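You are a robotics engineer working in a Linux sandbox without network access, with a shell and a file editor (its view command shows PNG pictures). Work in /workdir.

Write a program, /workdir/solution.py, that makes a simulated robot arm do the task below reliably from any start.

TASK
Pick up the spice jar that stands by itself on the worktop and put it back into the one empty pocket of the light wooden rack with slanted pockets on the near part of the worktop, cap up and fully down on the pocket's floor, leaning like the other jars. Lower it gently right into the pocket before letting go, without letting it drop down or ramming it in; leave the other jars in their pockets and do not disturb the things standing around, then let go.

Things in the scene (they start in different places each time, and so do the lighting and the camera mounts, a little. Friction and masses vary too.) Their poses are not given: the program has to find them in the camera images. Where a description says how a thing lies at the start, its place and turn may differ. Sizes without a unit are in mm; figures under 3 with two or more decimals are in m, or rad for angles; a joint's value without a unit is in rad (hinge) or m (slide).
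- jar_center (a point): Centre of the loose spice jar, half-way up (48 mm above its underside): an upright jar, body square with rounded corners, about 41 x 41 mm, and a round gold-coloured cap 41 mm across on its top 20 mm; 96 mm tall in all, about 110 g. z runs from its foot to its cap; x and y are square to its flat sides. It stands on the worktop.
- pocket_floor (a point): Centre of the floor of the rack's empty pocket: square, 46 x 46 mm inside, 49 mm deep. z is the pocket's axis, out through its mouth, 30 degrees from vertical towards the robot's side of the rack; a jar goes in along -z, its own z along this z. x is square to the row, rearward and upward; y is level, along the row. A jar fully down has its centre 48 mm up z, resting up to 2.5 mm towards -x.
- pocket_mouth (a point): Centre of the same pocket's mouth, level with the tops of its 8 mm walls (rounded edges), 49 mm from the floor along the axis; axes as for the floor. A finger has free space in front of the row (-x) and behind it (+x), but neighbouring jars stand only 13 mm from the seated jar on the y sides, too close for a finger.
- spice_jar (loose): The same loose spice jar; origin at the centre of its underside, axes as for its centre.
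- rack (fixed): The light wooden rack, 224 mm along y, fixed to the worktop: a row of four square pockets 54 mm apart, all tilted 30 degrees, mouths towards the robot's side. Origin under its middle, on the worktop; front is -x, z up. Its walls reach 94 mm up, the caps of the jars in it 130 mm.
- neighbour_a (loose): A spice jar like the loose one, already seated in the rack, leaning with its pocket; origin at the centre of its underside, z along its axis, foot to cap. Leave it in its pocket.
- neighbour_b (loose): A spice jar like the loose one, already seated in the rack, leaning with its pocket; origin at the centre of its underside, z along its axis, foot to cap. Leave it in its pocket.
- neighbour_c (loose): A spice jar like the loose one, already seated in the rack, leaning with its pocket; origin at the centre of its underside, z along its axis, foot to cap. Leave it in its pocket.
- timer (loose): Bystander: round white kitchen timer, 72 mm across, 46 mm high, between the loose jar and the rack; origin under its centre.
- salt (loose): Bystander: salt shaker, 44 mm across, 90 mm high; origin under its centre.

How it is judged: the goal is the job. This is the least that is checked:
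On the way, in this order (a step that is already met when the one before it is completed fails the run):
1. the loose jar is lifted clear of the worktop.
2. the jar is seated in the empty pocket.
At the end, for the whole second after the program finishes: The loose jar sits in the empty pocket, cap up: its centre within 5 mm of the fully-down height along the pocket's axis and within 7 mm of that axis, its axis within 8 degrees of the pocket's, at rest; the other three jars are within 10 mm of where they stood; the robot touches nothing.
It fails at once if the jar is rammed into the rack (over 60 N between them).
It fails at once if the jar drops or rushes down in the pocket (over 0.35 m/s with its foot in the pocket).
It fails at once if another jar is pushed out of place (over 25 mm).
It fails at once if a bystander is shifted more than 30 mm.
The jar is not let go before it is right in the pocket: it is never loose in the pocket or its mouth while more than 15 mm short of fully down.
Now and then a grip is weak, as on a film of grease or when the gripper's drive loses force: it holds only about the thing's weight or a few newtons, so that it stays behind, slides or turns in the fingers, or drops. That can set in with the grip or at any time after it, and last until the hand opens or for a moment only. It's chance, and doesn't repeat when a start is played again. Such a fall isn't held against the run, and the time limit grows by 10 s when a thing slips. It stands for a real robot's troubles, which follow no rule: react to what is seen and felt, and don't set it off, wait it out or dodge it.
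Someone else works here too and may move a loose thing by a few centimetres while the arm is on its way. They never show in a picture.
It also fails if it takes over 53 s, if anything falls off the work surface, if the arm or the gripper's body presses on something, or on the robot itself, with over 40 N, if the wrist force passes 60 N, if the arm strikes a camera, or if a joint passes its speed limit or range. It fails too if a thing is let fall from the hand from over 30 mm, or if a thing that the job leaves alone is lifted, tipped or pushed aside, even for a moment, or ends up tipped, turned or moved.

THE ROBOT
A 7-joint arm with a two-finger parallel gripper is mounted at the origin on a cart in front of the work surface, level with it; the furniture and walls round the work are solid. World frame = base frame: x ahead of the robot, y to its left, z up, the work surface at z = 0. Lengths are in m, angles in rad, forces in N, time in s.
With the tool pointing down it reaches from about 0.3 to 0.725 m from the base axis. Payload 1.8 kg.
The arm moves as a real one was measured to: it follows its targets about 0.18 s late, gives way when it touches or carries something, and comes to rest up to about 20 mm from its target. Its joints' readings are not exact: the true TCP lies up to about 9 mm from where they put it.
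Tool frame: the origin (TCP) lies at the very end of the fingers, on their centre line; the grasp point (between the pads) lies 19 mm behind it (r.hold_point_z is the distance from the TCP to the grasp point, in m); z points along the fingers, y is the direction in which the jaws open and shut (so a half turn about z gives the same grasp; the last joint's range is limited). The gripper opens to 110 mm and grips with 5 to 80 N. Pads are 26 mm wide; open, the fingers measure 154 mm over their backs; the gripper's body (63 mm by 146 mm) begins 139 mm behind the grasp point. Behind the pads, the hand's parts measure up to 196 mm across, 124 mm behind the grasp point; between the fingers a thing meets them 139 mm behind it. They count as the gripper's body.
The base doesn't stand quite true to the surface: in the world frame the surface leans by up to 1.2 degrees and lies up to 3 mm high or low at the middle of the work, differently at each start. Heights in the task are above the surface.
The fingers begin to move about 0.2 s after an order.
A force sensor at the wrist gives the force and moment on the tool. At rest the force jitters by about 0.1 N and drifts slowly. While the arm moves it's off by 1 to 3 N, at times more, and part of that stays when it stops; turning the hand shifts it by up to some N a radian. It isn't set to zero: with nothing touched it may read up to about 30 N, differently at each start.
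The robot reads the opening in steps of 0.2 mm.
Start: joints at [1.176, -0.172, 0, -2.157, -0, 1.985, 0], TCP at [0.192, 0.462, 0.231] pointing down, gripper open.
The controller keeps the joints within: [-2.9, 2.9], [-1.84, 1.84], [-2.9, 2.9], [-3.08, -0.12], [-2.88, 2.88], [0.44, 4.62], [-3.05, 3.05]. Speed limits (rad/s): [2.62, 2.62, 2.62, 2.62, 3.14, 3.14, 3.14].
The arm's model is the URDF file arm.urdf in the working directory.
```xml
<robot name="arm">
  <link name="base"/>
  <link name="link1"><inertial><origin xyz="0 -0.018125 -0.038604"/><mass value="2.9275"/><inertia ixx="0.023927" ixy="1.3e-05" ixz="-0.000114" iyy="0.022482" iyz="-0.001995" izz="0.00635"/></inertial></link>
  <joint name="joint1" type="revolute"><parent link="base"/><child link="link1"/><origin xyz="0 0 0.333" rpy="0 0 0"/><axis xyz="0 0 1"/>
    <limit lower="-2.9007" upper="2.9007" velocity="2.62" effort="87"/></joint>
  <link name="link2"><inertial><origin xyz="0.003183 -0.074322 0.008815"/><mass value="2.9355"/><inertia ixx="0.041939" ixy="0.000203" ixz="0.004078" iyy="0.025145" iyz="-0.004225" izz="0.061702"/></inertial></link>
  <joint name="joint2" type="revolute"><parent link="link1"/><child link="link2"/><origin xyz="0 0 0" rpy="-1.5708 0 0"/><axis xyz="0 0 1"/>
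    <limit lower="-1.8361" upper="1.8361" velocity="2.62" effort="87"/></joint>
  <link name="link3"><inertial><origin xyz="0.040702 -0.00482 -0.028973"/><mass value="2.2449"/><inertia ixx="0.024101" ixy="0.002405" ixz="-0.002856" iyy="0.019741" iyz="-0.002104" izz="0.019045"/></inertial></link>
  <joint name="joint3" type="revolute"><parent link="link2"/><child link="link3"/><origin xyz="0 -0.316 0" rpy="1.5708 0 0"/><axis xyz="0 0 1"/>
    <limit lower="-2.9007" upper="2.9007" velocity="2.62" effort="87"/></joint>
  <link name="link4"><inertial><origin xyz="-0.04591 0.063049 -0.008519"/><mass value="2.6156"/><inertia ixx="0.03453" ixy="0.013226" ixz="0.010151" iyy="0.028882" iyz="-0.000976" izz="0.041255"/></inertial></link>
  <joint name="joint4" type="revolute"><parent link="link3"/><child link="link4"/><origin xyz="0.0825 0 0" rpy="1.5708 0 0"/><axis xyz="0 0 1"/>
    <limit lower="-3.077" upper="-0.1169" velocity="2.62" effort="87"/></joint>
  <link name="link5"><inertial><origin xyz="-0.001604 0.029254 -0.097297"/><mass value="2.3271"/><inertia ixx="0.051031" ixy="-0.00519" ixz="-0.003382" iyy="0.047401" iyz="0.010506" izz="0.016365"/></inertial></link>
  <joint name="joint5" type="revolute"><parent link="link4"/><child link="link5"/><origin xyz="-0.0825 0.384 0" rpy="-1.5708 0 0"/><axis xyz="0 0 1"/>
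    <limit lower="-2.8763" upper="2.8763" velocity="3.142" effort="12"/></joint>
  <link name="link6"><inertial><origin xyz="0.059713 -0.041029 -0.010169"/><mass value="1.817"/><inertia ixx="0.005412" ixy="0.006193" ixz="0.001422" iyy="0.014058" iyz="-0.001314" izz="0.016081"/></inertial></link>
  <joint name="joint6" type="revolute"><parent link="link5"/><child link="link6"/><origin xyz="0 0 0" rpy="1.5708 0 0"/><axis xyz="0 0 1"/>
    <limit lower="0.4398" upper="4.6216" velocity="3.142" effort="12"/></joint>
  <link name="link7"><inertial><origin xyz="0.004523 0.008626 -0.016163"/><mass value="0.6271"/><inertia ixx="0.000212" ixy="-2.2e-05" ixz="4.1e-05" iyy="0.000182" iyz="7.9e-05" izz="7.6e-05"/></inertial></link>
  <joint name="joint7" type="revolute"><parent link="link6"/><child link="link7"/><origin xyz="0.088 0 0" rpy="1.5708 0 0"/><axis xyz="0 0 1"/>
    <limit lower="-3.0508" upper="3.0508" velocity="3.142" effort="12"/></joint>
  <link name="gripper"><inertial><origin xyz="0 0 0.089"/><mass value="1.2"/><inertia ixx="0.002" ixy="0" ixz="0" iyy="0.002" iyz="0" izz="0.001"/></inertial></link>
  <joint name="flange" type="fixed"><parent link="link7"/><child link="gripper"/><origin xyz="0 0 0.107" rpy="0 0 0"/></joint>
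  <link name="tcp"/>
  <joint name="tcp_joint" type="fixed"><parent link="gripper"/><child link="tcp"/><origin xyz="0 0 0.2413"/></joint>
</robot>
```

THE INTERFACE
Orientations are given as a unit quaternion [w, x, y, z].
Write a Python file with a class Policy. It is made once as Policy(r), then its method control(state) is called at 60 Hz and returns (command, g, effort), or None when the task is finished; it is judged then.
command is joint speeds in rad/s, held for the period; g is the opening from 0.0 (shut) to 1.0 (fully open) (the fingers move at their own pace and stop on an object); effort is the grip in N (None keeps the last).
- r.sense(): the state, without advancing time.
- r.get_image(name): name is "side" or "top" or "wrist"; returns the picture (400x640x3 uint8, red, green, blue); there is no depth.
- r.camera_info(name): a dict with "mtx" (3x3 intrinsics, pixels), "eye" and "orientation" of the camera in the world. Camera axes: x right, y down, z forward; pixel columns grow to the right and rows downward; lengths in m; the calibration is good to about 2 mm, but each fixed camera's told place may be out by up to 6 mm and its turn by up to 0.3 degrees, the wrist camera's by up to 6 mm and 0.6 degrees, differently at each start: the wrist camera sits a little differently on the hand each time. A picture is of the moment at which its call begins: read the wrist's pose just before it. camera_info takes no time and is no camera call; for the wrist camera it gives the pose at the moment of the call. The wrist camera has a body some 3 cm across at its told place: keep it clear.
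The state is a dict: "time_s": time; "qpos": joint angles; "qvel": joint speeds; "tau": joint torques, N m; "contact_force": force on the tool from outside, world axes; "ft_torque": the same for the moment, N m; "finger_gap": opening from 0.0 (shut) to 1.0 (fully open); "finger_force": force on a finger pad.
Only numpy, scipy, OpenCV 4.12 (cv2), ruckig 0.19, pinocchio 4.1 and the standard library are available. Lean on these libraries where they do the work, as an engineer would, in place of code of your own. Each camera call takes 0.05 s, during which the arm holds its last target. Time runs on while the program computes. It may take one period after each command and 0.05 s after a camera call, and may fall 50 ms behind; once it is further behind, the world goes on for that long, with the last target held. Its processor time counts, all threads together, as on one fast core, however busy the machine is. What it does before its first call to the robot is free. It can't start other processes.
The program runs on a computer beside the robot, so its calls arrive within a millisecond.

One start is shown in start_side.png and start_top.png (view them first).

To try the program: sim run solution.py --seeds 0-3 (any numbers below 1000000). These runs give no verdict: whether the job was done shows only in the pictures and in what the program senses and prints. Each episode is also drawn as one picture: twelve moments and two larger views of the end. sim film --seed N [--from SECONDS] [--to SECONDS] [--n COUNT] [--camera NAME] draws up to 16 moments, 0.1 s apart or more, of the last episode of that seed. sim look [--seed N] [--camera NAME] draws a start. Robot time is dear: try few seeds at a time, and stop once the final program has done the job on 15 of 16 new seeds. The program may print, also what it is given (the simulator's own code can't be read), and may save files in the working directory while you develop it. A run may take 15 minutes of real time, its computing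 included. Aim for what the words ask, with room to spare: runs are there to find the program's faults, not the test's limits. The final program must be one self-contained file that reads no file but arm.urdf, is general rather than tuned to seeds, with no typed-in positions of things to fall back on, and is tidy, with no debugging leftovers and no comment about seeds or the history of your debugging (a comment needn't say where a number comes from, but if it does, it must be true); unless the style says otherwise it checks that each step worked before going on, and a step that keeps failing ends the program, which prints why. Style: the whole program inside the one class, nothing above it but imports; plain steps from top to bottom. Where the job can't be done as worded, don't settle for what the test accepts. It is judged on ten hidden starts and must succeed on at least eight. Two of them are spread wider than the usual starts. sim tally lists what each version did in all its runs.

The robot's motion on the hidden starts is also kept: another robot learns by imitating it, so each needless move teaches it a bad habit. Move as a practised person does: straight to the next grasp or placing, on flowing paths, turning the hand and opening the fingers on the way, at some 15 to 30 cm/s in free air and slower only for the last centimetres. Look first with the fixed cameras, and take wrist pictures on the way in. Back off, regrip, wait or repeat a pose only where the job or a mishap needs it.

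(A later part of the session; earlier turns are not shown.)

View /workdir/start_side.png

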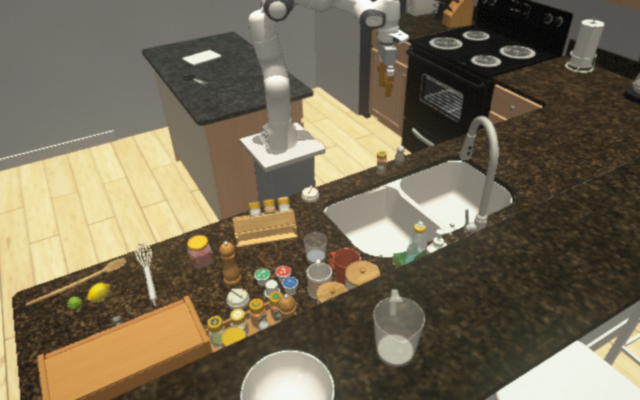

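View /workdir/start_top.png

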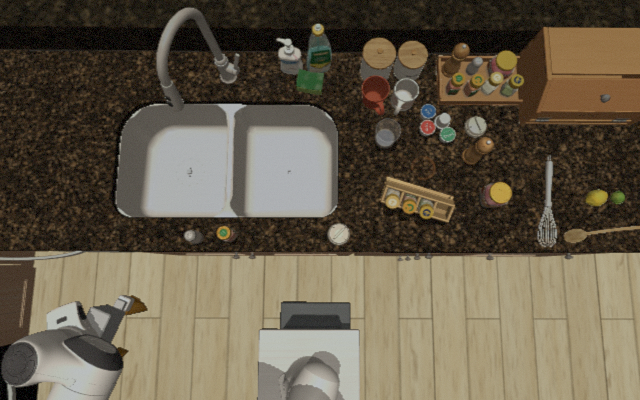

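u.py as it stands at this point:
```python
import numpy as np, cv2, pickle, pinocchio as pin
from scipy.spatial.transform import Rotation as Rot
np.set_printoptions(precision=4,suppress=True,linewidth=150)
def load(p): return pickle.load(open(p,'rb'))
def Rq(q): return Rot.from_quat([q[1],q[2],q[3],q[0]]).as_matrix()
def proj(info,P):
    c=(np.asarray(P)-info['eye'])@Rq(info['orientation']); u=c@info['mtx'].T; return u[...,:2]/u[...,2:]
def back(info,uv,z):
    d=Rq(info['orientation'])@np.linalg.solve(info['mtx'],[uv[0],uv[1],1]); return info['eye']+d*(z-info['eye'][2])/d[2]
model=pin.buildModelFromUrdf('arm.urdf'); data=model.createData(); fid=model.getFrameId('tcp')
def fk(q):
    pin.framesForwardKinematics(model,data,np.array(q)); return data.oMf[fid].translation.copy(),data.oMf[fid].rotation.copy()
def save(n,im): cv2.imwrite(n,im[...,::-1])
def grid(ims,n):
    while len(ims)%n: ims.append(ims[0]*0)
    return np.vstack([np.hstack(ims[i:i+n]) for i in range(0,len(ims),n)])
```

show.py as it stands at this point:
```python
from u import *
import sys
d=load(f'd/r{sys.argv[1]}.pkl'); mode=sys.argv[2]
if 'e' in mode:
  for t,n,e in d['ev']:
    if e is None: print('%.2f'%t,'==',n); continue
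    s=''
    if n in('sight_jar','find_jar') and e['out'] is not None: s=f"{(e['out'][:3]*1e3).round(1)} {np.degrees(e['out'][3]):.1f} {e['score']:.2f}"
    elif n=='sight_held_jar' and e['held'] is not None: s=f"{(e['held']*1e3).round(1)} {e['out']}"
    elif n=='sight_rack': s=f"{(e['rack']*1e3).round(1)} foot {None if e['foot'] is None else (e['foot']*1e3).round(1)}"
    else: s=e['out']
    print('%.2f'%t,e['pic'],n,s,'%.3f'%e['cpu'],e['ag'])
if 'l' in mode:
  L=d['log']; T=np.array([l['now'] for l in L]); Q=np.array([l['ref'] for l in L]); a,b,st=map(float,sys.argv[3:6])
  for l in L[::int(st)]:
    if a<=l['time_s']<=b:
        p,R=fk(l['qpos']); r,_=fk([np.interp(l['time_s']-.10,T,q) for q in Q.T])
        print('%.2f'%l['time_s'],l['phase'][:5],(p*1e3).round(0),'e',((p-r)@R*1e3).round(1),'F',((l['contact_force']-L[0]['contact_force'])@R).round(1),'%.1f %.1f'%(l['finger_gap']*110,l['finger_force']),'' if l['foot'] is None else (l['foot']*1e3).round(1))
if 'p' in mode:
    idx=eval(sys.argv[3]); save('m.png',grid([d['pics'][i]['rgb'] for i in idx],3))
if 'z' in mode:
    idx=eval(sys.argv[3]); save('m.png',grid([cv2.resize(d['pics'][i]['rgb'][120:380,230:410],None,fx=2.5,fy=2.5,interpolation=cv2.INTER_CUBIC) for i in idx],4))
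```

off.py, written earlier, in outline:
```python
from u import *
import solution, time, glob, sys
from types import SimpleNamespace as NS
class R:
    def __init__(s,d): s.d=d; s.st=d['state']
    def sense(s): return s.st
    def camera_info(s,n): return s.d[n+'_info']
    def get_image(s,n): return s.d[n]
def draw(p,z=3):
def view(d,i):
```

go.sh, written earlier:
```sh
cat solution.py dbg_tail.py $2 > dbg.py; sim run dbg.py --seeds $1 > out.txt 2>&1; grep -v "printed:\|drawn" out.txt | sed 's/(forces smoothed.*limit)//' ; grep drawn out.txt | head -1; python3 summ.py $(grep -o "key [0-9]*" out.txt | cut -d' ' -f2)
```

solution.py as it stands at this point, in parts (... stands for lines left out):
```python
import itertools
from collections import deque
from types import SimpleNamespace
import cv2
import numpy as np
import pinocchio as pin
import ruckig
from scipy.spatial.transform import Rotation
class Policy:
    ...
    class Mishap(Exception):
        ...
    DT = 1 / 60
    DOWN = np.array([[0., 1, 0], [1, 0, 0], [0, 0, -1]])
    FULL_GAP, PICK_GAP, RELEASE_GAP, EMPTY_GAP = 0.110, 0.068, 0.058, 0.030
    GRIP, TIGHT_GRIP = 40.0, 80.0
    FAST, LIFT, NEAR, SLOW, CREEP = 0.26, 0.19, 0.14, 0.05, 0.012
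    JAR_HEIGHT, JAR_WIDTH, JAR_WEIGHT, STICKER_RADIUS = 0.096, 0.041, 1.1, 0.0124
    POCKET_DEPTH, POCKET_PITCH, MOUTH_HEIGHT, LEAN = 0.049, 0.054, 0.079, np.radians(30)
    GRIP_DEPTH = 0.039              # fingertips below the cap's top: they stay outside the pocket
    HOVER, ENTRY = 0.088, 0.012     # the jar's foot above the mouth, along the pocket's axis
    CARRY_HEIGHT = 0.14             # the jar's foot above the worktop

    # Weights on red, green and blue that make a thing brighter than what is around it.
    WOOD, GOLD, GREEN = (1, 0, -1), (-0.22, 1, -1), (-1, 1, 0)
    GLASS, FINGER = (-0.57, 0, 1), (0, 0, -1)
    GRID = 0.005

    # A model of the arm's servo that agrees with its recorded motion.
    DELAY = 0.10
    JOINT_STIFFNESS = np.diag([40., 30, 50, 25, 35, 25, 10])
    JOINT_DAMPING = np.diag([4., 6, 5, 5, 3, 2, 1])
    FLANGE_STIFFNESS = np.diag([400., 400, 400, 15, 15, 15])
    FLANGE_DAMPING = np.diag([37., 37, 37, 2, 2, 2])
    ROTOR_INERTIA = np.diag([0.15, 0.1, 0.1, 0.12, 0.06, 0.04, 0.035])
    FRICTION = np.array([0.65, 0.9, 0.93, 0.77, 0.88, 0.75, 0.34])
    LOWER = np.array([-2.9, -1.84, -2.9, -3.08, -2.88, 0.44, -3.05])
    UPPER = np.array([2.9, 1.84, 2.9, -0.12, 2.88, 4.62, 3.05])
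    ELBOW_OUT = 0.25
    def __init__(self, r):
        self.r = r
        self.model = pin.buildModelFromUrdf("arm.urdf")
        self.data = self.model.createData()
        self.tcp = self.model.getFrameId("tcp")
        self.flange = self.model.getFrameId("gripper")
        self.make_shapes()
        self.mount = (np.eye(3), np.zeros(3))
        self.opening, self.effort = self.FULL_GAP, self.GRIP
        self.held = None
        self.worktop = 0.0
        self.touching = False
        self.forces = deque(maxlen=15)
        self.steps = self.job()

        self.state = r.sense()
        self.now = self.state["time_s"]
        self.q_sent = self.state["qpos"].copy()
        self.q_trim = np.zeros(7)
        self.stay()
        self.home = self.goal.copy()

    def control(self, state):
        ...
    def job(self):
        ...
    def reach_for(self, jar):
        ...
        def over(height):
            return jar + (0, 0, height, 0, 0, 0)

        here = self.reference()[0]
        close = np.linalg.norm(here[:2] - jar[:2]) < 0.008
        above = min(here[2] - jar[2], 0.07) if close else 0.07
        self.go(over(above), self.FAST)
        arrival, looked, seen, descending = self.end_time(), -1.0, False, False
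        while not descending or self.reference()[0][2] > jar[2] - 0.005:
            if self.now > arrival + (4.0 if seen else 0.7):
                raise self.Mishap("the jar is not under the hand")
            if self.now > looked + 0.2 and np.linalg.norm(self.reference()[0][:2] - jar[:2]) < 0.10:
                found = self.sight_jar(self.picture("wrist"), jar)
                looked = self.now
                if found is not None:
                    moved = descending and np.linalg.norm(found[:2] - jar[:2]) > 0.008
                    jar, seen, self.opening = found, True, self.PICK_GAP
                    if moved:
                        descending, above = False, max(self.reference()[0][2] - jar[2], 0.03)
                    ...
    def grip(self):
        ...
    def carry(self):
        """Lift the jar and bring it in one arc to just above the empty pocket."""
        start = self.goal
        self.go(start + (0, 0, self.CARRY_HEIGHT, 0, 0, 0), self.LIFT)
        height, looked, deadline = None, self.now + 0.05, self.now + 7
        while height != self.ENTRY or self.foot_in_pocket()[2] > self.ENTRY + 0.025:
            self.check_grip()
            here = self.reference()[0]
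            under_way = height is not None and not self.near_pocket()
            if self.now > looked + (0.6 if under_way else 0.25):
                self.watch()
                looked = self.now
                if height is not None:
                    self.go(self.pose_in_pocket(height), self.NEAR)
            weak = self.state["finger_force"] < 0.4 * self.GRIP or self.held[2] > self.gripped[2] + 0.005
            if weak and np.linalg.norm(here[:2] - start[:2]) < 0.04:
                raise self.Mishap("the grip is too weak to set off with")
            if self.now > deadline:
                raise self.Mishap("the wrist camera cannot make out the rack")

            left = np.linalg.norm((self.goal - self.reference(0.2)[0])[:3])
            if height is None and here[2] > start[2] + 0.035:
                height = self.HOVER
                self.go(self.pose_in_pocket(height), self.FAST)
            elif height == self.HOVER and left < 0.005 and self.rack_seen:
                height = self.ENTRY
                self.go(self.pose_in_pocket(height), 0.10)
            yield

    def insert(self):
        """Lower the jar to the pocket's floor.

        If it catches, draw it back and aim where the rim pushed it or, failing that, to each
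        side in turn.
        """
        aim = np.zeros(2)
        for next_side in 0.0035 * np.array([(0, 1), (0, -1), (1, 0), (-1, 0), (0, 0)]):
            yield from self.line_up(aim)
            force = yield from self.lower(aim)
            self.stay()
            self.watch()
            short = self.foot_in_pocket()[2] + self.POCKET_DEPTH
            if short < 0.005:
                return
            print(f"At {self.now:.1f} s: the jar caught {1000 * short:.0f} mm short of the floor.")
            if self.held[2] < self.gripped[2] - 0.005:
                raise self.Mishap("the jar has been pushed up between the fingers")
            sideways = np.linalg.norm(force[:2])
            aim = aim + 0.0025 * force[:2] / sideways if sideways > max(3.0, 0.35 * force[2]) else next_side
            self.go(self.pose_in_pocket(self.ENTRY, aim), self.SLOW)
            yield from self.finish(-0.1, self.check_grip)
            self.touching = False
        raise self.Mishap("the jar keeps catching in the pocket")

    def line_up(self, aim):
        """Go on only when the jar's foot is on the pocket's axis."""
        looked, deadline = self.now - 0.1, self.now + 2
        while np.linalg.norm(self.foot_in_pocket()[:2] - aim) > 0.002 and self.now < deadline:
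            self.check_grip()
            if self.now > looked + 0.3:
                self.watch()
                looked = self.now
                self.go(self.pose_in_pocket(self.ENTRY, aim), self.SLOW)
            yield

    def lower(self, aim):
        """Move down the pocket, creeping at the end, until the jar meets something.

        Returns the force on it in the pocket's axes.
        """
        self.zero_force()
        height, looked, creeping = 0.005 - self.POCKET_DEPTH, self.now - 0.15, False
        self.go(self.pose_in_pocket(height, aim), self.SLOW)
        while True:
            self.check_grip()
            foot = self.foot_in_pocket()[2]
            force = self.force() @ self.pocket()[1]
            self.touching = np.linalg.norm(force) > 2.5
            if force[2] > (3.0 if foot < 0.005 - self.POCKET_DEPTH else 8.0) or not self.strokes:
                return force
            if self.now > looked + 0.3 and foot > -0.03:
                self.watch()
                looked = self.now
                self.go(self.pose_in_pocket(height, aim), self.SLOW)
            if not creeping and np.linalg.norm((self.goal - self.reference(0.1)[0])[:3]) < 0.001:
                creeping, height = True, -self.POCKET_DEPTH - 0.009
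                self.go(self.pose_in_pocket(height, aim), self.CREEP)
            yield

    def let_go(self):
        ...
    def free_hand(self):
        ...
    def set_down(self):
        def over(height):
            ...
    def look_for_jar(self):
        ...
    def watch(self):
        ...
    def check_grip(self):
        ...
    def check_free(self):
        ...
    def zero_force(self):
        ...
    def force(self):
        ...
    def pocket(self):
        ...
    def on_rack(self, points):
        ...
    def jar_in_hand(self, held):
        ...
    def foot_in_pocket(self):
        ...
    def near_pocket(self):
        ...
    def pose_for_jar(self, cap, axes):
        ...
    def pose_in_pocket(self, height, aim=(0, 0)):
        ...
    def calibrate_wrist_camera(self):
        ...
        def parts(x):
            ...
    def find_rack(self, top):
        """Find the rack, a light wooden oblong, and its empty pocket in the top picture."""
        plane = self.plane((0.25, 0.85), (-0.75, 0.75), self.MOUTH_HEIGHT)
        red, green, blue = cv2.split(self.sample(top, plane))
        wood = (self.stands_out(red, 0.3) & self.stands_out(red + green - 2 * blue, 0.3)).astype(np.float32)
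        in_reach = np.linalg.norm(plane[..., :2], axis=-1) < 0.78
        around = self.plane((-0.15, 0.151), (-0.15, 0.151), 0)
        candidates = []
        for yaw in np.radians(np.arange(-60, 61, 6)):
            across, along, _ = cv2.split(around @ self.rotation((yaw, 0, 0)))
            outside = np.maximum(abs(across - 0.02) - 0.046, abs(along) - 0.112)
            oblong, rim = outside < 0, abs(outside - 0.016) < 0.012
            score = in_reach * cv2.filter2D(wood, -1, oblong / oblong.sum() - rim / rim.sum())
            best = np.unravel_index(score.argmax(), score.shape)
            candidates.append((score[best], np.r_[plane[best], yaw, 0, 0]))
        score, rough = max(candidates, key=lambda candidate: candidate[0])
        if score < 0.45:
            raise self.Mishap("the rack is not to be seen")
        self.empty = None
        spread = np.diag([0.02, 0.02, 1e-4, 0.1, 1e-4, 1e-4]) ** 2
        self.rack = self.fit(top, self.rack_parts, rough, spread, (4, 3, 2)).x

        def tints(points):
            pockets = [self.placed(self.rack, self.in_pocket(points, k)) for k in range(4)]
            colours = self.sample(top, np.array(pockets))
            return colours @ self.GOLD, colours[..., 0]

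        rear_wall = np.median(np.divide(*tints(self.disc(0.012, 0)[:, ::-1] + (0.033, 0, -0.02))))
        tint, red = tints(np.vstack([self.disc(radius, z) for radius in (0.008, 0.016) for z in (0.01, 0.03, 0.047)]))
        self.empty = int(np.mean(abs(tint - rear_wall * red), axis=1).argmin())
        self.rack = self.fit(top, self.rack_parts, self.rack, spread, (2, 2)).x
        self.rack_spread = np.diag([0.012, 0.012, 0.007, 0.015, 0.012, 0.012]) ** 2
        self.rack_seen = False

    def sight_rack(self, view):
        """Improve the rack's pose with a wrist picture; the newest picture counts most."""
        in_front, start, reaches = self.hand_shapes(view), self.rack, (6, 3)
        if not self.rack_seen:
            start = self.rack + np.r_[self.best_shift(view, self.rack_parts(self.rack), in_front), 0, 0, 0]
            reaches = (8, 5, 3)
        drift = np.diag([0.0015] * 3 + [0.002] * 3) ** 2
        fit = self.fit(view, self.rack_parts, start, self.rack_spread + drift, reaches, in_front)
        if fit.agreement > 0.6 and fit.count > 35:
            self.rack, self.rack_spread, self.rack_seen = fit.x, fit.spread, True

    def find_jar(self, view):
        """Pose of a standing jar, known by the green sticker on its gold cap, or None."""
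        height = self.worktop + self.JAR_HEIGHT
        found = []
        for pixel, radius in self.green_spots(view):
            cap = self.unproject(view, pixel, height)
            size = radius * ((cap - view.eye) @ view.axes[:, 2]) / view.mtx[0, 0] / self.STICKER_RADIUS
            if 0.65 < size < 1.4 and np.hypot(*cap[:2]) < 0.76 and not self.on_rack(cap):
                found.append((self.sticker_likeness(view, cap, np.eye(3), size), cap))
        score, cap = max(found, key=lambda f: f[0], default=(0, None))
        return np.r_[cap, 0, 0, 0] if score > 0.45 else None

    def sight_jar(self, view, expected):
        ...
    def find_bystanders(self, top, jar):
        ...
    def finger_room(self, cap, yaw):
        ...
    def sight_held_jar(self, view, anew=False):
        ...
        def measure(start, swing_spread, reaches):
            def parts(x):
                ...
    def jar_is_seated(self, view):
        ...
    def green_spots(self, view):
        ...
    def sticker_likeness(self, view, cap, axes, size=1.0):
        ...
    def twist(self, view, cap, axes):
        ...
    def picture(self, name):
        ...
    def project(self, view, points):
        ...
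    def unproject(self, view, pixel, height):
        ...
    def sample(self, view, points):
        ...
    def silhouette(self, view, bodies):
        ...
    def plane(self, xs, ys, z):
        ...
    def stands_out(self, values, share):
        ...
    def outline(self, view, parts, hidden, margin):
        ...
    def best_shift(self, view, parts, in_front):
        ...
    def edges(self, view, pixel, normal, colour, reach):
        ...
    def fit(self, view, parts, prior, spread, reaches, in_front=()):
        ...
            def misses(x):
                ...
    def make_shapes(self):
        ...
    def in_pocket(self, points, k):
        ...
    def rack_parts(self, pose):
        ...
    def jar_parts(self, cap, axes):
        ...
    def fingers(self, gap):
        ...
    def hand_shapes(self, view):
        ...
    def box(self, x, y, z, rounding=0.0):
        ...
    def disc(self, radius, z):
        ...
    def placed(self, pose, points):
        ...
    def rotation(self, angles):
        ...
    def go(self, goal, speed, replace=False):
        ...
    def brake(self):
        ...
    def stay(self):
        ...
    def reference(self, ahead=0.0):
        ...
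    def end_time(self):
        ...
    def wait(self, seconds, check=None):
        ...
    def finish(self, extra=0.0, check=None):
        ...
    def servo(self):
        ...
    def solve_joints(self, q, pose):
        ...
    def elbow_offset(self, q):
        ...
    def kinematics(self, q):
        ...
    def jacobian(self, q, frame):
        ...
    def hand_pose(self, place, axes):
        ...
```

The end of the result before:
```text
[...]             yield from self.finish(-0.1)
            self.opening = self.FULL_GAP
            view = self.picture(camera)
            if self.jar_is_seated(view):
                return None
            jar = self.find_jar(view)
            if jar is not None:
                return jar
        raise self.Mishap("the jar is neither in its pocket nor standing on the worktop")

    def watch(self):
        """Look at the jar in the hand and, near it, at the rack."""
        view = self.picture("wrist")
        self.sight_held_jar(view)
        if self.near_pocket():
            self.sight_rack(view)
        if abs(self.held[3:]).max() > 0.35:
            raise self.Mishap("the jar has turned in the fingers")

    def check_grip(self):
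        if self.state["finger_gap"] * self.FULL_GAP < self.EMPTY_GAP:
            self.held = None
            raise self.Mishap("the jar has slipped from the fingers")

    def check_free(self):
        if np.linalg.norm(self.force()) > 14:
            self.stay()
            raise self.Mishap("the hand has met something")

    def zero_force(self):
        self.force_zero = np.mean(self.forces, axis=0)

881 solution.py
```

```bash
cd /workdir; sed -i 's/if weak and np.linalg.norm(here\[:2\] - start\[:2\]) < 0.04:/if weak and np.linalg.norm(here[:2] - start[:2]) < 0.012:/' solution.py
cat > mont.py <<'E'
import cv2,re,sys,numpy as np
from u import grid
o=[]
for s,f in re.findall(r'seed (\d+) drawn, picture: (\S+)',open(sys.argv[1]).read()):
    im=cv2.imread(f)[675:]; a=np.hstack([im[:,170:430],im[130:330,620:1200].repeat(1,0)[:, :0].reshape(200,0,3).sum(1,keepdims=True).astype('u1')[:0].reshape(450,0,3),im[:,700:1100]])
    a=a.copy(); cv2.putText(a,s,(5,30),0,1,(0,255,255),2); o.append(a)
cv2.imwrite('m.png',grid(o,3))
E
sim run solution.py --seeds 100-107 > f1.txt; grep -v "printed:\|drawn" f1.txt | sed 's/(forces smoothed.*limit)//'; python3 mont.py f1.txt
```

View /workdir/m.png

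```text
seed 100: ran (23.77 s, 0.07 s of it while the program computed)
  peaks : {'wrist_N': 27.67, 'joint_speed': 0.5}
    At 6.8 s: the jar caught 46 mm short of the floor.
    At 7.9 s: the jar caught 45 mm short of the floor.
    At 9.2 s: the jar caught 45 mm short of the floor.
    At 10.2 s: the jar caught 45 mm short of the floor.
    At 11.3 s: the jar caught 46 mm short of the floor.
    At 11.8 s: the jar keeps catching in the pocket.
    The jar is in its pocket.
seed 101: ran (10.83 s, 0.07 s of it while the program computed)
  peaks : {'wrist_N': 4.42, 'joint_speed': 0.34}
    The jar is in its pocket.
seed 102: ran (12.52 s, 0.07 s of it while the program computed)
  peaks : {'wrist_N': 4.86, 'joint_speed': 0.42}; upsets: ['spice_jar was moved 26 mm at 1.6 s']
    At 3.8 s: the grip is too weak to set off with.
    The jar is in its pocket.
seed 103: ran (11.28 s, 0.05 s of it while the program computed)
  peaks : {'wrist_N': 4.07, 'joint_speed': 0.28}; upsets: ['spice_jar was moved 18 mm at 1.7 s']
    The jar is in its pocket.
seed 104: ran (10.02 s)
  peaks : {'wrist_N': 4.97, 'joint_speed': 0.47}
    The jar is in its pocket.
seed 105: ran (11.56 s, 0.06 s of it while the program computed)
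  peaks : {'wrist_N': 4.51, 'joint_speed': 0.33}; upsets: ['spice_jar was moved 29 mm at 1.9 s']
    The jar is in its pocket.
seed 106: ran (10.01 s, 0.06 s of it while the program computed)
  peaks : {'wrist_N': 3.37, 'joint_speed': 0.41}
    The jar is in its pocket.
seed 107: ran (10.97 s, 0.07 s of it while the program computed)
  peaks : {'wrist_N': 3.82, 'joint_speed': 0.3}
    The jar is in its pocket.
8 run
```

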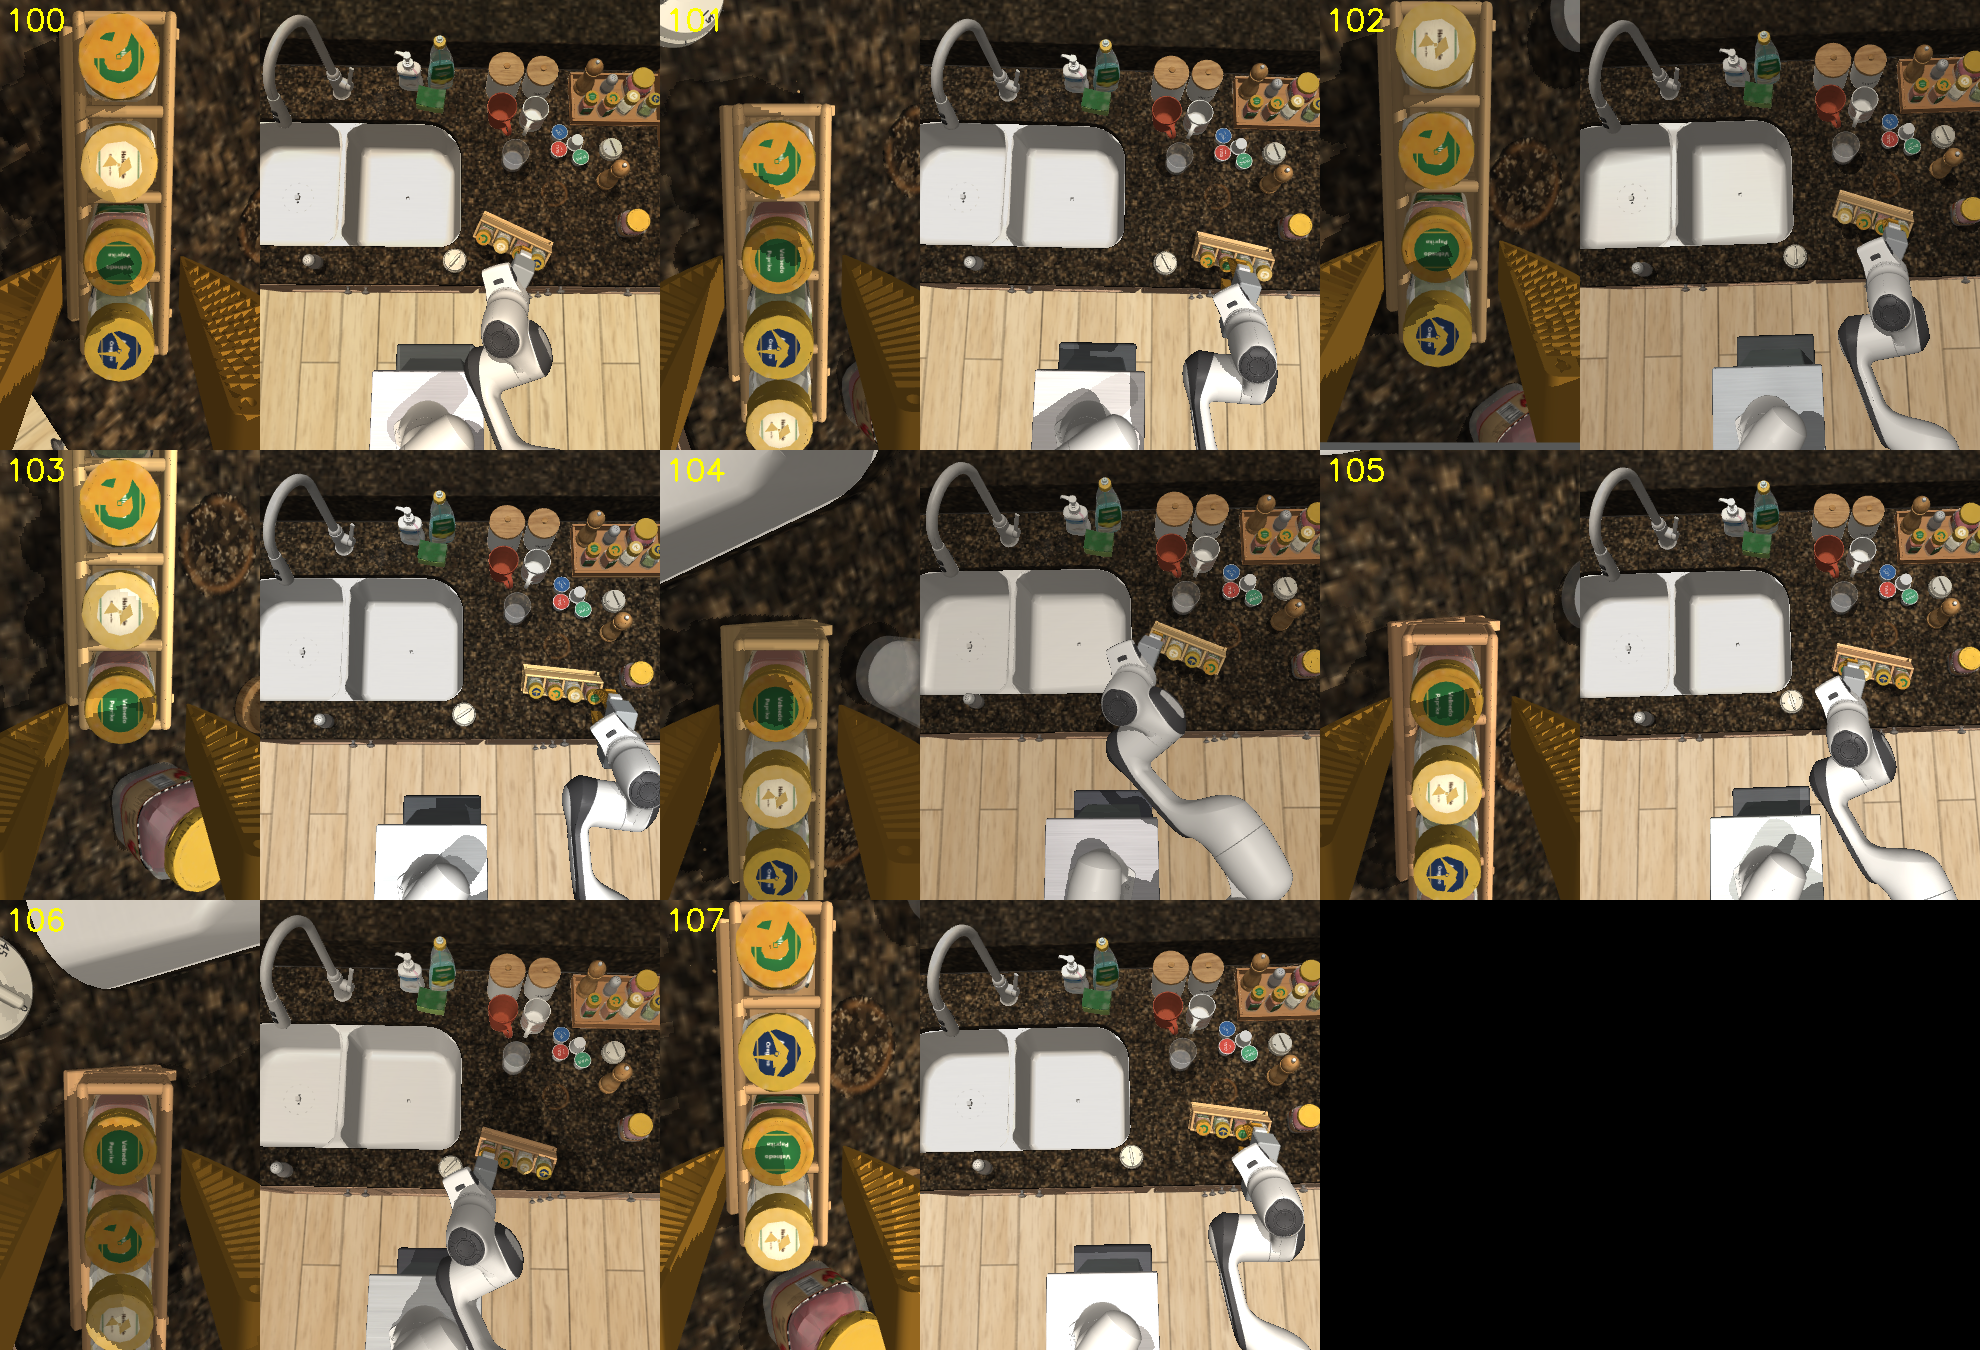

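```bash
cd /workdir; sed -i 's/LIMIT=45/LIMIT=9/' dbg_tail.py; bash go.sh 100; k=$(grep -o "key [0-9]*" out.txt | cut -d' ' -f2); python3 show.py $k e; python3 show.py $k z "[4,6,7,8,9,11,14,16]"
```

View /workdir/m.png

```text
seed 100: ran (10.31 s, 0.07 s of it while the program computed)
  peaks : {'wrist_N': 27.76, 'joint_speed': 0.52}
    At 6.5 s: the jar caught 45 mm short of the floor.
    At 7.7 s: the jar caught 45 mm short of the floor.
    At 8.9 s: the jar caught 44 mm short of the floor.
    key 15947 empty 1 reach_for@0.1 grip@3.4 carry@3.7 insert@6.0
1 run
seed 100 drawn, picture: /workdir/pics/film_59_100.png
15947 T9.0 jar [9. 5. 1.] held [  0.7  -0.1 -39.   -2.8] [  0.9  -0.3 -39.1  -3.8] entry [-0.2  4.1] end [ 0.6 -2.1 -4.9] err {'rea': 4.2, 'gri': 1.7, 'car': 4.2, 'ins': 3.3} gap 38.6 ff 40
0.10 1 find_jar [455.8   9.8  96. ] 0.0 0.00 0.008 None
0.10 == reach_for
2.11 2 find_jar [467.6  11.3  96. ] 0.0 0.00 0.006 None
2.11 2 sight_jar [469.6   4.6  85.3] 27.0 0.00 0.014 None
2.38 3 find_jar [467.4  11.   96. ] 0.0 0.00 0.001 None
2.38 3 sight_jar [468.5   9.5  94.7] 33.0 0.00 0.009 None
2.64 4 find_jar [465.8  12.9  96. ] 0.0 0.00 0.005 None
2.64 4 sight_jar [465.8  12.9  95.8] 31.5 0.00 0.013 None
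2.91 5 find_jar [464.6  14.8  96. ] 0.0 0.00 0.004 None
2.91 5 sight_jar [464.5  14.9  96.5] 31.5 0.00 0.008 None
3.36 == grip
3.73 6 sight_held_jar [  0.7  -0.1 -39.   -2.8   0. ] None 0.007 None
3.73 == carry
4.09 7 sight_held_jar [  0.6  -0.1 -38.7  -2.8   0. ] None 0.004 None
4.76 8 sight_held_jar [  0.8  -0.2 -39.6  -2.8   0. ] None 0.002 None
5.14 9 sight_held_jar [  0.8  -0.2 -39.6  -2.8   0. ] None 0.004 None
5.14 9 sight_rack [ 511.3 -248.2   84.2 -450.4   -9.9    2.8] foot [-37.4  78.9  97.9] 0.008 None
5.46 10 sight_held_jar [  0.9  -0.1 -40.2  -2.8   0. ] None 0.000 None
5.46 10 sight_rack [ 511.3 -248.2   84.2 -450.4   -9.9    2.8] foot [-5.5  8.5 85.3] 0.004 None
5.78 11 sight_held_jar [  0.9  -0.2 -39.8  -2.8   0. ] None 0.005 None
5.78 11 sight_rack [ 511.3 -248.2   84.2 -450.4   -9.9    2.8] foot [-0.7 -3.  55.5] 0.004 None
5.97 == insert
6.17 12 sight_held_jar [  1.4  -0.2 -41.4  -2.9   0. ] None 0.013 None
6.17 12 sight_rack [ 511.3 -248.2   84.2 -450.4   -9.9    2.8] foot [ 0.3 -1.  17.6] 0.016 None
6.53 13 sight_held_jar [  1.   -0.2 -40.1  -3.    0. ] None 0.003 None
6.53 13 sight_rack [ 511.3 -248.2   84.2 -450.4   -9.9    2.8] foot [ 0.4  3.1 -3.8] 0.008 None
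7.24 14 sight_held_jar [  0.7  -0.2 -39.   -3.2   0. ] None 0.003 None
7.24 14 sight_rack [ 511.3 -248.2   84.2 -450.4   -9.9    2.8] foot [0.2 5.4 9.4] 0.008 None
7.61 15 sight_held_jar [  0.7  -0.3 -39.   -3.4   0. ] None 0.005 None
7.61 15 sight_rack [ 511.3 -248.2   84.2 -450.4   -9.9    2.8] foot [ 0.1  3.8 -5.1] 0.012 None
7.69 16 sight_held_jar [  1.4  -0.2 -40.   -3.4   0. ] None 0.005 None
7.69 16 sight_rack [ 511.3 -248.2   84.2 -450.4   -9.9    2.8] foot [ 0.2  4.5 -4.2] 0.008 None
8.57 17 sight_held_jar [  0.8  -0.3 -39.   -3.6   0. ] None 0.003 None
8.57 17 sight_rack [ 511.3 -248.2   84.2 -450.4   -9.9    2.8] foot [-0.3 -4.2  9.2] 0.008 None
8.94 18 sight_held_jar [  0.9  -0.3 -39.1  -3.8   0. ] None 0.002 None
8.94 18 sight_rack [ 511.3 -248.2   84.2 -450.4   -9.9    2.8] foot [ 0.6 -2.1 -4.8] 0.008 None
```

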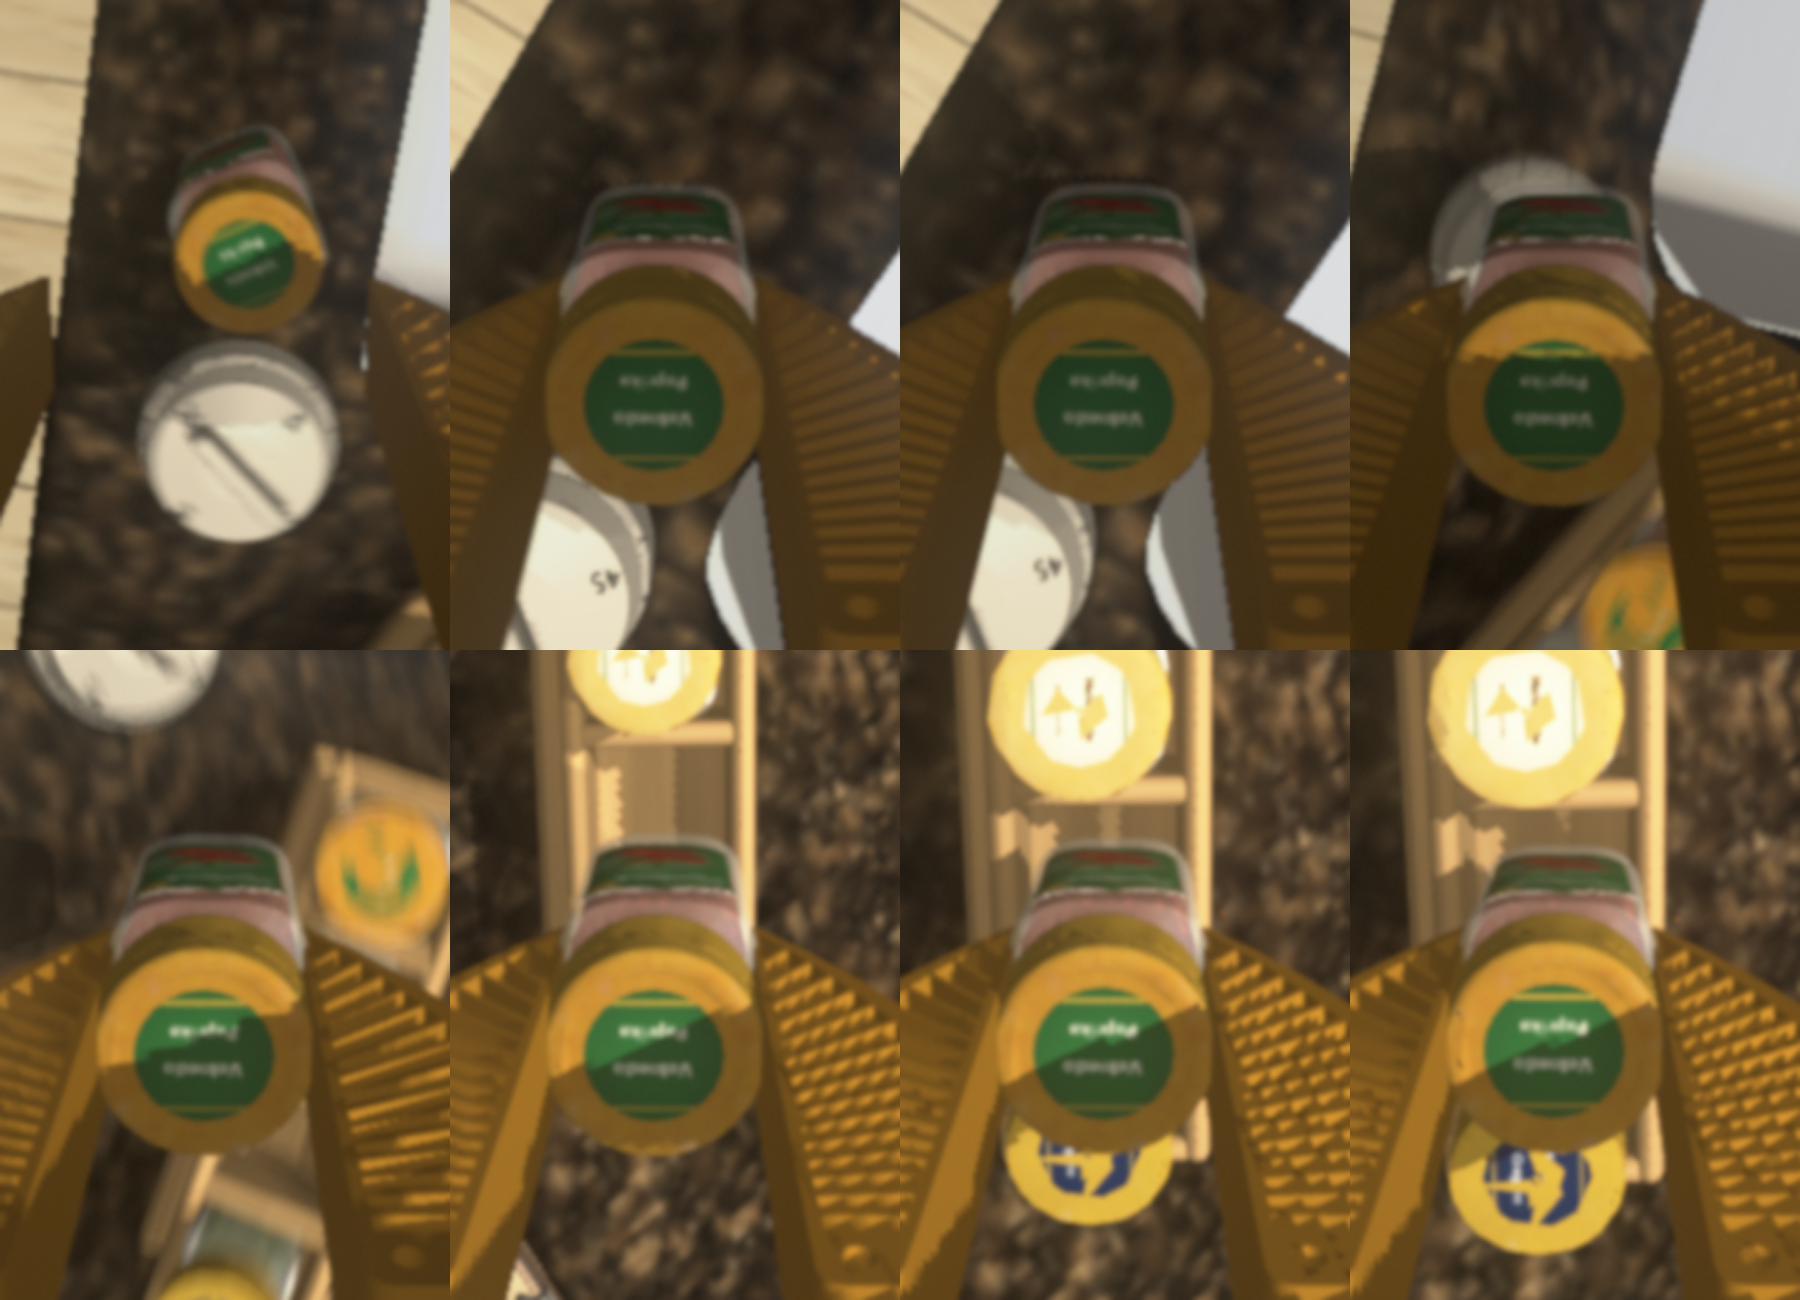

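```bash
cd /workdir; python3 - <<'E'
s=open('solution.py').read()
def rep(a,b):
    global s
    assert s.count(a)==1,a
    s=s.replace(a,b)
def sub(a,b,new=''):
    global s
    i=s.index(a); j=s.index(b,i); s=s[:i]+new+s[j:]
sub("    def sight_rack","    def find_jar",'''    def sight_rack(self, view):
        """Improve the rack's pose with a wrist picture, searching widely if it fits badly.

        The newest picture counts most, and one taken at speed, which may be blurred, little.
        """
        in_front = self.hand_shapes(view)
        drift = np.diag([0.0015] * 3 + [0.002] * 3) ** 2
        fit = self.fit(view, self.rack_parts, self.rack, self.rack_spread + drift, (6, 3), in_front)
        if fit.agreement < 0.9:
            start = self.rack + np.r_[self.best_shift(view, self.rack_parts(self.rack), in_front), 0, 0, 0]
            wide = self.fit(view, self.rack_parts, start, self.RACK_SPREAD, (8, 5, 3), in_front)
            if wide.count > 1.05 * fit.count:
                fit = wide
        self.rack_seen = fit.agreement > 0.6 and fit.count > 35
        if self.rack_seen:
            blur = min(np.linalg.norm(self.reference()[1][:3]) / self.FAST, 1.0)
            self.rack, self.rack_spread = fit.x, fit.spread + blur ** 4 * self.RACK_SPREAD

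''')
rep('''        self.rack_spread = np.diag([0.012, 0.012, 0.007, 0.015, 0.012, 0.012]) ** 2
        self.rack_seen = False
''','''        self.rack_spread, self.rack_seen = self.RACK_SPREAD, False
''')
rep("    GRID = 0.005\n","    GRID = 0.005\n    RACK_SPREAD = np.diag([0.012, 0.012, 0.007, 0.015, 0.012, 0.012]) ** 2     # after the top picture\n")
rep('''        """Go on only when the jar's foot is on the pocket's axis."""
        looked, deadline = self.now - 0.1, self.now + 2
        while np.linalg.norm(self.foot_in_pocket()[:2] - aim) > 0.002 and self.now < deadline:
            self.check_grip()
''','''        """Go on only when a fresh picture has the jar's foot on the pocket's axis."""
        self.watch()
        self.go(self.pose_in_pocket(self.ENTRY, aim), self.SLOW)
        looked, deadline = self.now, self.now + 3
        while not self.rack_seen or np.linalg.norm(self.foot_in_pocket()[:2] - aim) > 0.002:
            self.check_grip()
            if self.now > deadline:
                raise self.Mishap("the jar cannot be lined up with the pocket")
''')
rep('''            self.touching = False
        raise''','''            self.touching = False
            self.sight_held_jar(self.picture("wrist"), anew=True)
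        raise''')
rep('''                    moved = descending and np.linalg.norm(found[:2] - jar[:2]) > 0.008
''','''                    clearance = self.reference()[0][2] - jar[2]
                    moved = descending and np.linalg.norm(found[:2] - jar[:2]) > max(0.008, 0.3 * clearance)
''')
rep("False, max(self.reference()[0][2] - jar[2], 0.03)","False, max(clearance, 0.03)")
rep("self.now - 0.15, False","self.now, False")
rep('''            if self.now > looked + (0.6 if under_way else 0.25):
''','''            if self.now > looked + (0.6 if under_way else 0.25) and self.foot_in_pocket()[2] > self.HOVER / 2 * (height == self.ENTRY):
''') if False else None
open('solution.py','w').write(s)
E
cat > t10.py <<'E'
from off import *
for f in sorted(glob.glob('d/r*.pkl')):
    d=load(f); p=new(); p.find_rack(view(d,1)); s=''; F=[]
    o=p.fit; p.fit=lambda *a:(F.append(o(*a)),F[-1])[1]
    T=np.array([l['now'] for l in d['log']]); V=np.linalg.norm(np.gradient([fk(l['ref'])[0] for l in d['log']],T,axis=0),axis=1)
    for t,n,e in d['ev']:
        if n=='sight_rack' and e['pic']<len(d['pics']) and len(e['held'])==5:
            p.held=e['held']; p.reference=lambda:np.array([np.zeros(6),[np.interp(t,T,V),0,0,0,0,0]]); F.clear(); t0=time.process_time(); p.sight_rack(view(d,e['pic']))
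            s+=' |%s %d %s'%('/'.join('%.2f'%x.agreement for x in F),(time.process_time()-t0)*1e3,((p.rack-e['rack'])[:3]*1e3).round(0).astype(int))
    if s: print(f[3:-4],s[:230])
E
OMP_NUM_THREADS=1 python3 t10.py
```

```text
10312  |0.18/0.76 27 [0 0 0] |0.82/0.83 28 [0 0 0] |0.88/0.93 29 [ 0  0 -1] |0.91 9 [0 0 0] |0.95 9 [0 0 0] |0.96 9 [0 0 0] |0.96 9 [0 0 0] |0.95 9 [0 0 0] |0.98 9 [0 0 0] |0.97 9 [0 0 0]
15492  |0.30/0.77 30 [0 0 0] |0.94 9 [0 0 1] |0.98 9 [0 0 0] |0.97 10 [0 0 0] |0.95 10 [0 0 0] |0.97 10 [0 0 0] |0.97 10 [0 0 0]
15947  |0.18/0.61 29 [0 0 0] |0.54/0.56 30 [0 0 0] |0.50/0.95 31 [ 3  7 -5] |0.95 9 [ 2  7 -4] |0.94 10 [ 1  8 -4] |0.94 9 [ 1  8 -3] |0.95 9 [ 1  8 -4] |0.95 10 [ 1  8 -4] |0.94 9 [ 1  7 -3] |0.94 10 [ 1  7 -4]
17296  |0.23/0.94 20 [0 0 0] |0.96 5 [0 0 0] |0.97 5 [0 0 0] |0.98 6 [0 0 0] |0.96 5 [0 0 0] |0.97 5 [0 0 0] |0.96 7 [0 0 0]
3034  |0.11/0.64 28 [0 0 0] |0.74/0.74 29 [ 1  0 -2] |0.86/0.86 24 [ 1  0 -1] |0.87/0.87 24 [0 0 0] |0.85/0.87 36 [0 0 0] |0.89/0.89 36 [0 0 0] |0.87/0.89 33 [0 0 0]
3294  |0.28/0.98 18 [0 0 0] |0.95 5 [0 0 0] |0.97 5 [0 0 0] |0.99 6 [0 0 0] |0.98 6 [0 0 0] |0.99 6 [0 0 0] |0.99 6 [0 0 0] |0.98 6 [0 0 0]
4420  |0.17/0.97 27 [0 0 0] |0.97 8 [ 1  0 -1] |0.99 9 [ 0  0 -1] |0.91 9 [0 0 0] |0.93 9 [0 0 0] |0.96 9 [0 0 0] |0.97 9 [0 0 0] |0.95 9 [0 0 0] |0.95 10 [0 0 0]
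5371  |0.00/0.78 10 [0 0 0] |0.18/0.87 15 [0 0 0] |0.88/0.88 15 [0 0 0] |0.90 5 [0 0 0] |0.90 5 [0 0 0] |0.94 5 [0 0 0] |0.94 5 [0 0 0] |0.89/0.91 16 [0 0 0]
7553  |0.59/0.75 21 [0 0 0] |0.24/0.88 17 [0 0 0] |0.90 5 [0 0 0] |0.91 5 [0 0 0] |0.92 5 [0 0 0] |0.94 5 [0 0 0] |0.92 5 [0 0 0] |0.91 5 [0 0 0]
8518  |0.20/0.82 23 [0 0 0] |0.77/0.78 16 [0 0 0] |0.91 5 [ 2  0 -4] |0.94 5 [ 1  0 -1] |0.96 5 [0 0 0] |0.95 5 [0 0 0] |0.96 5 [0 0 0] |0.93 6 [0 0 0]
```

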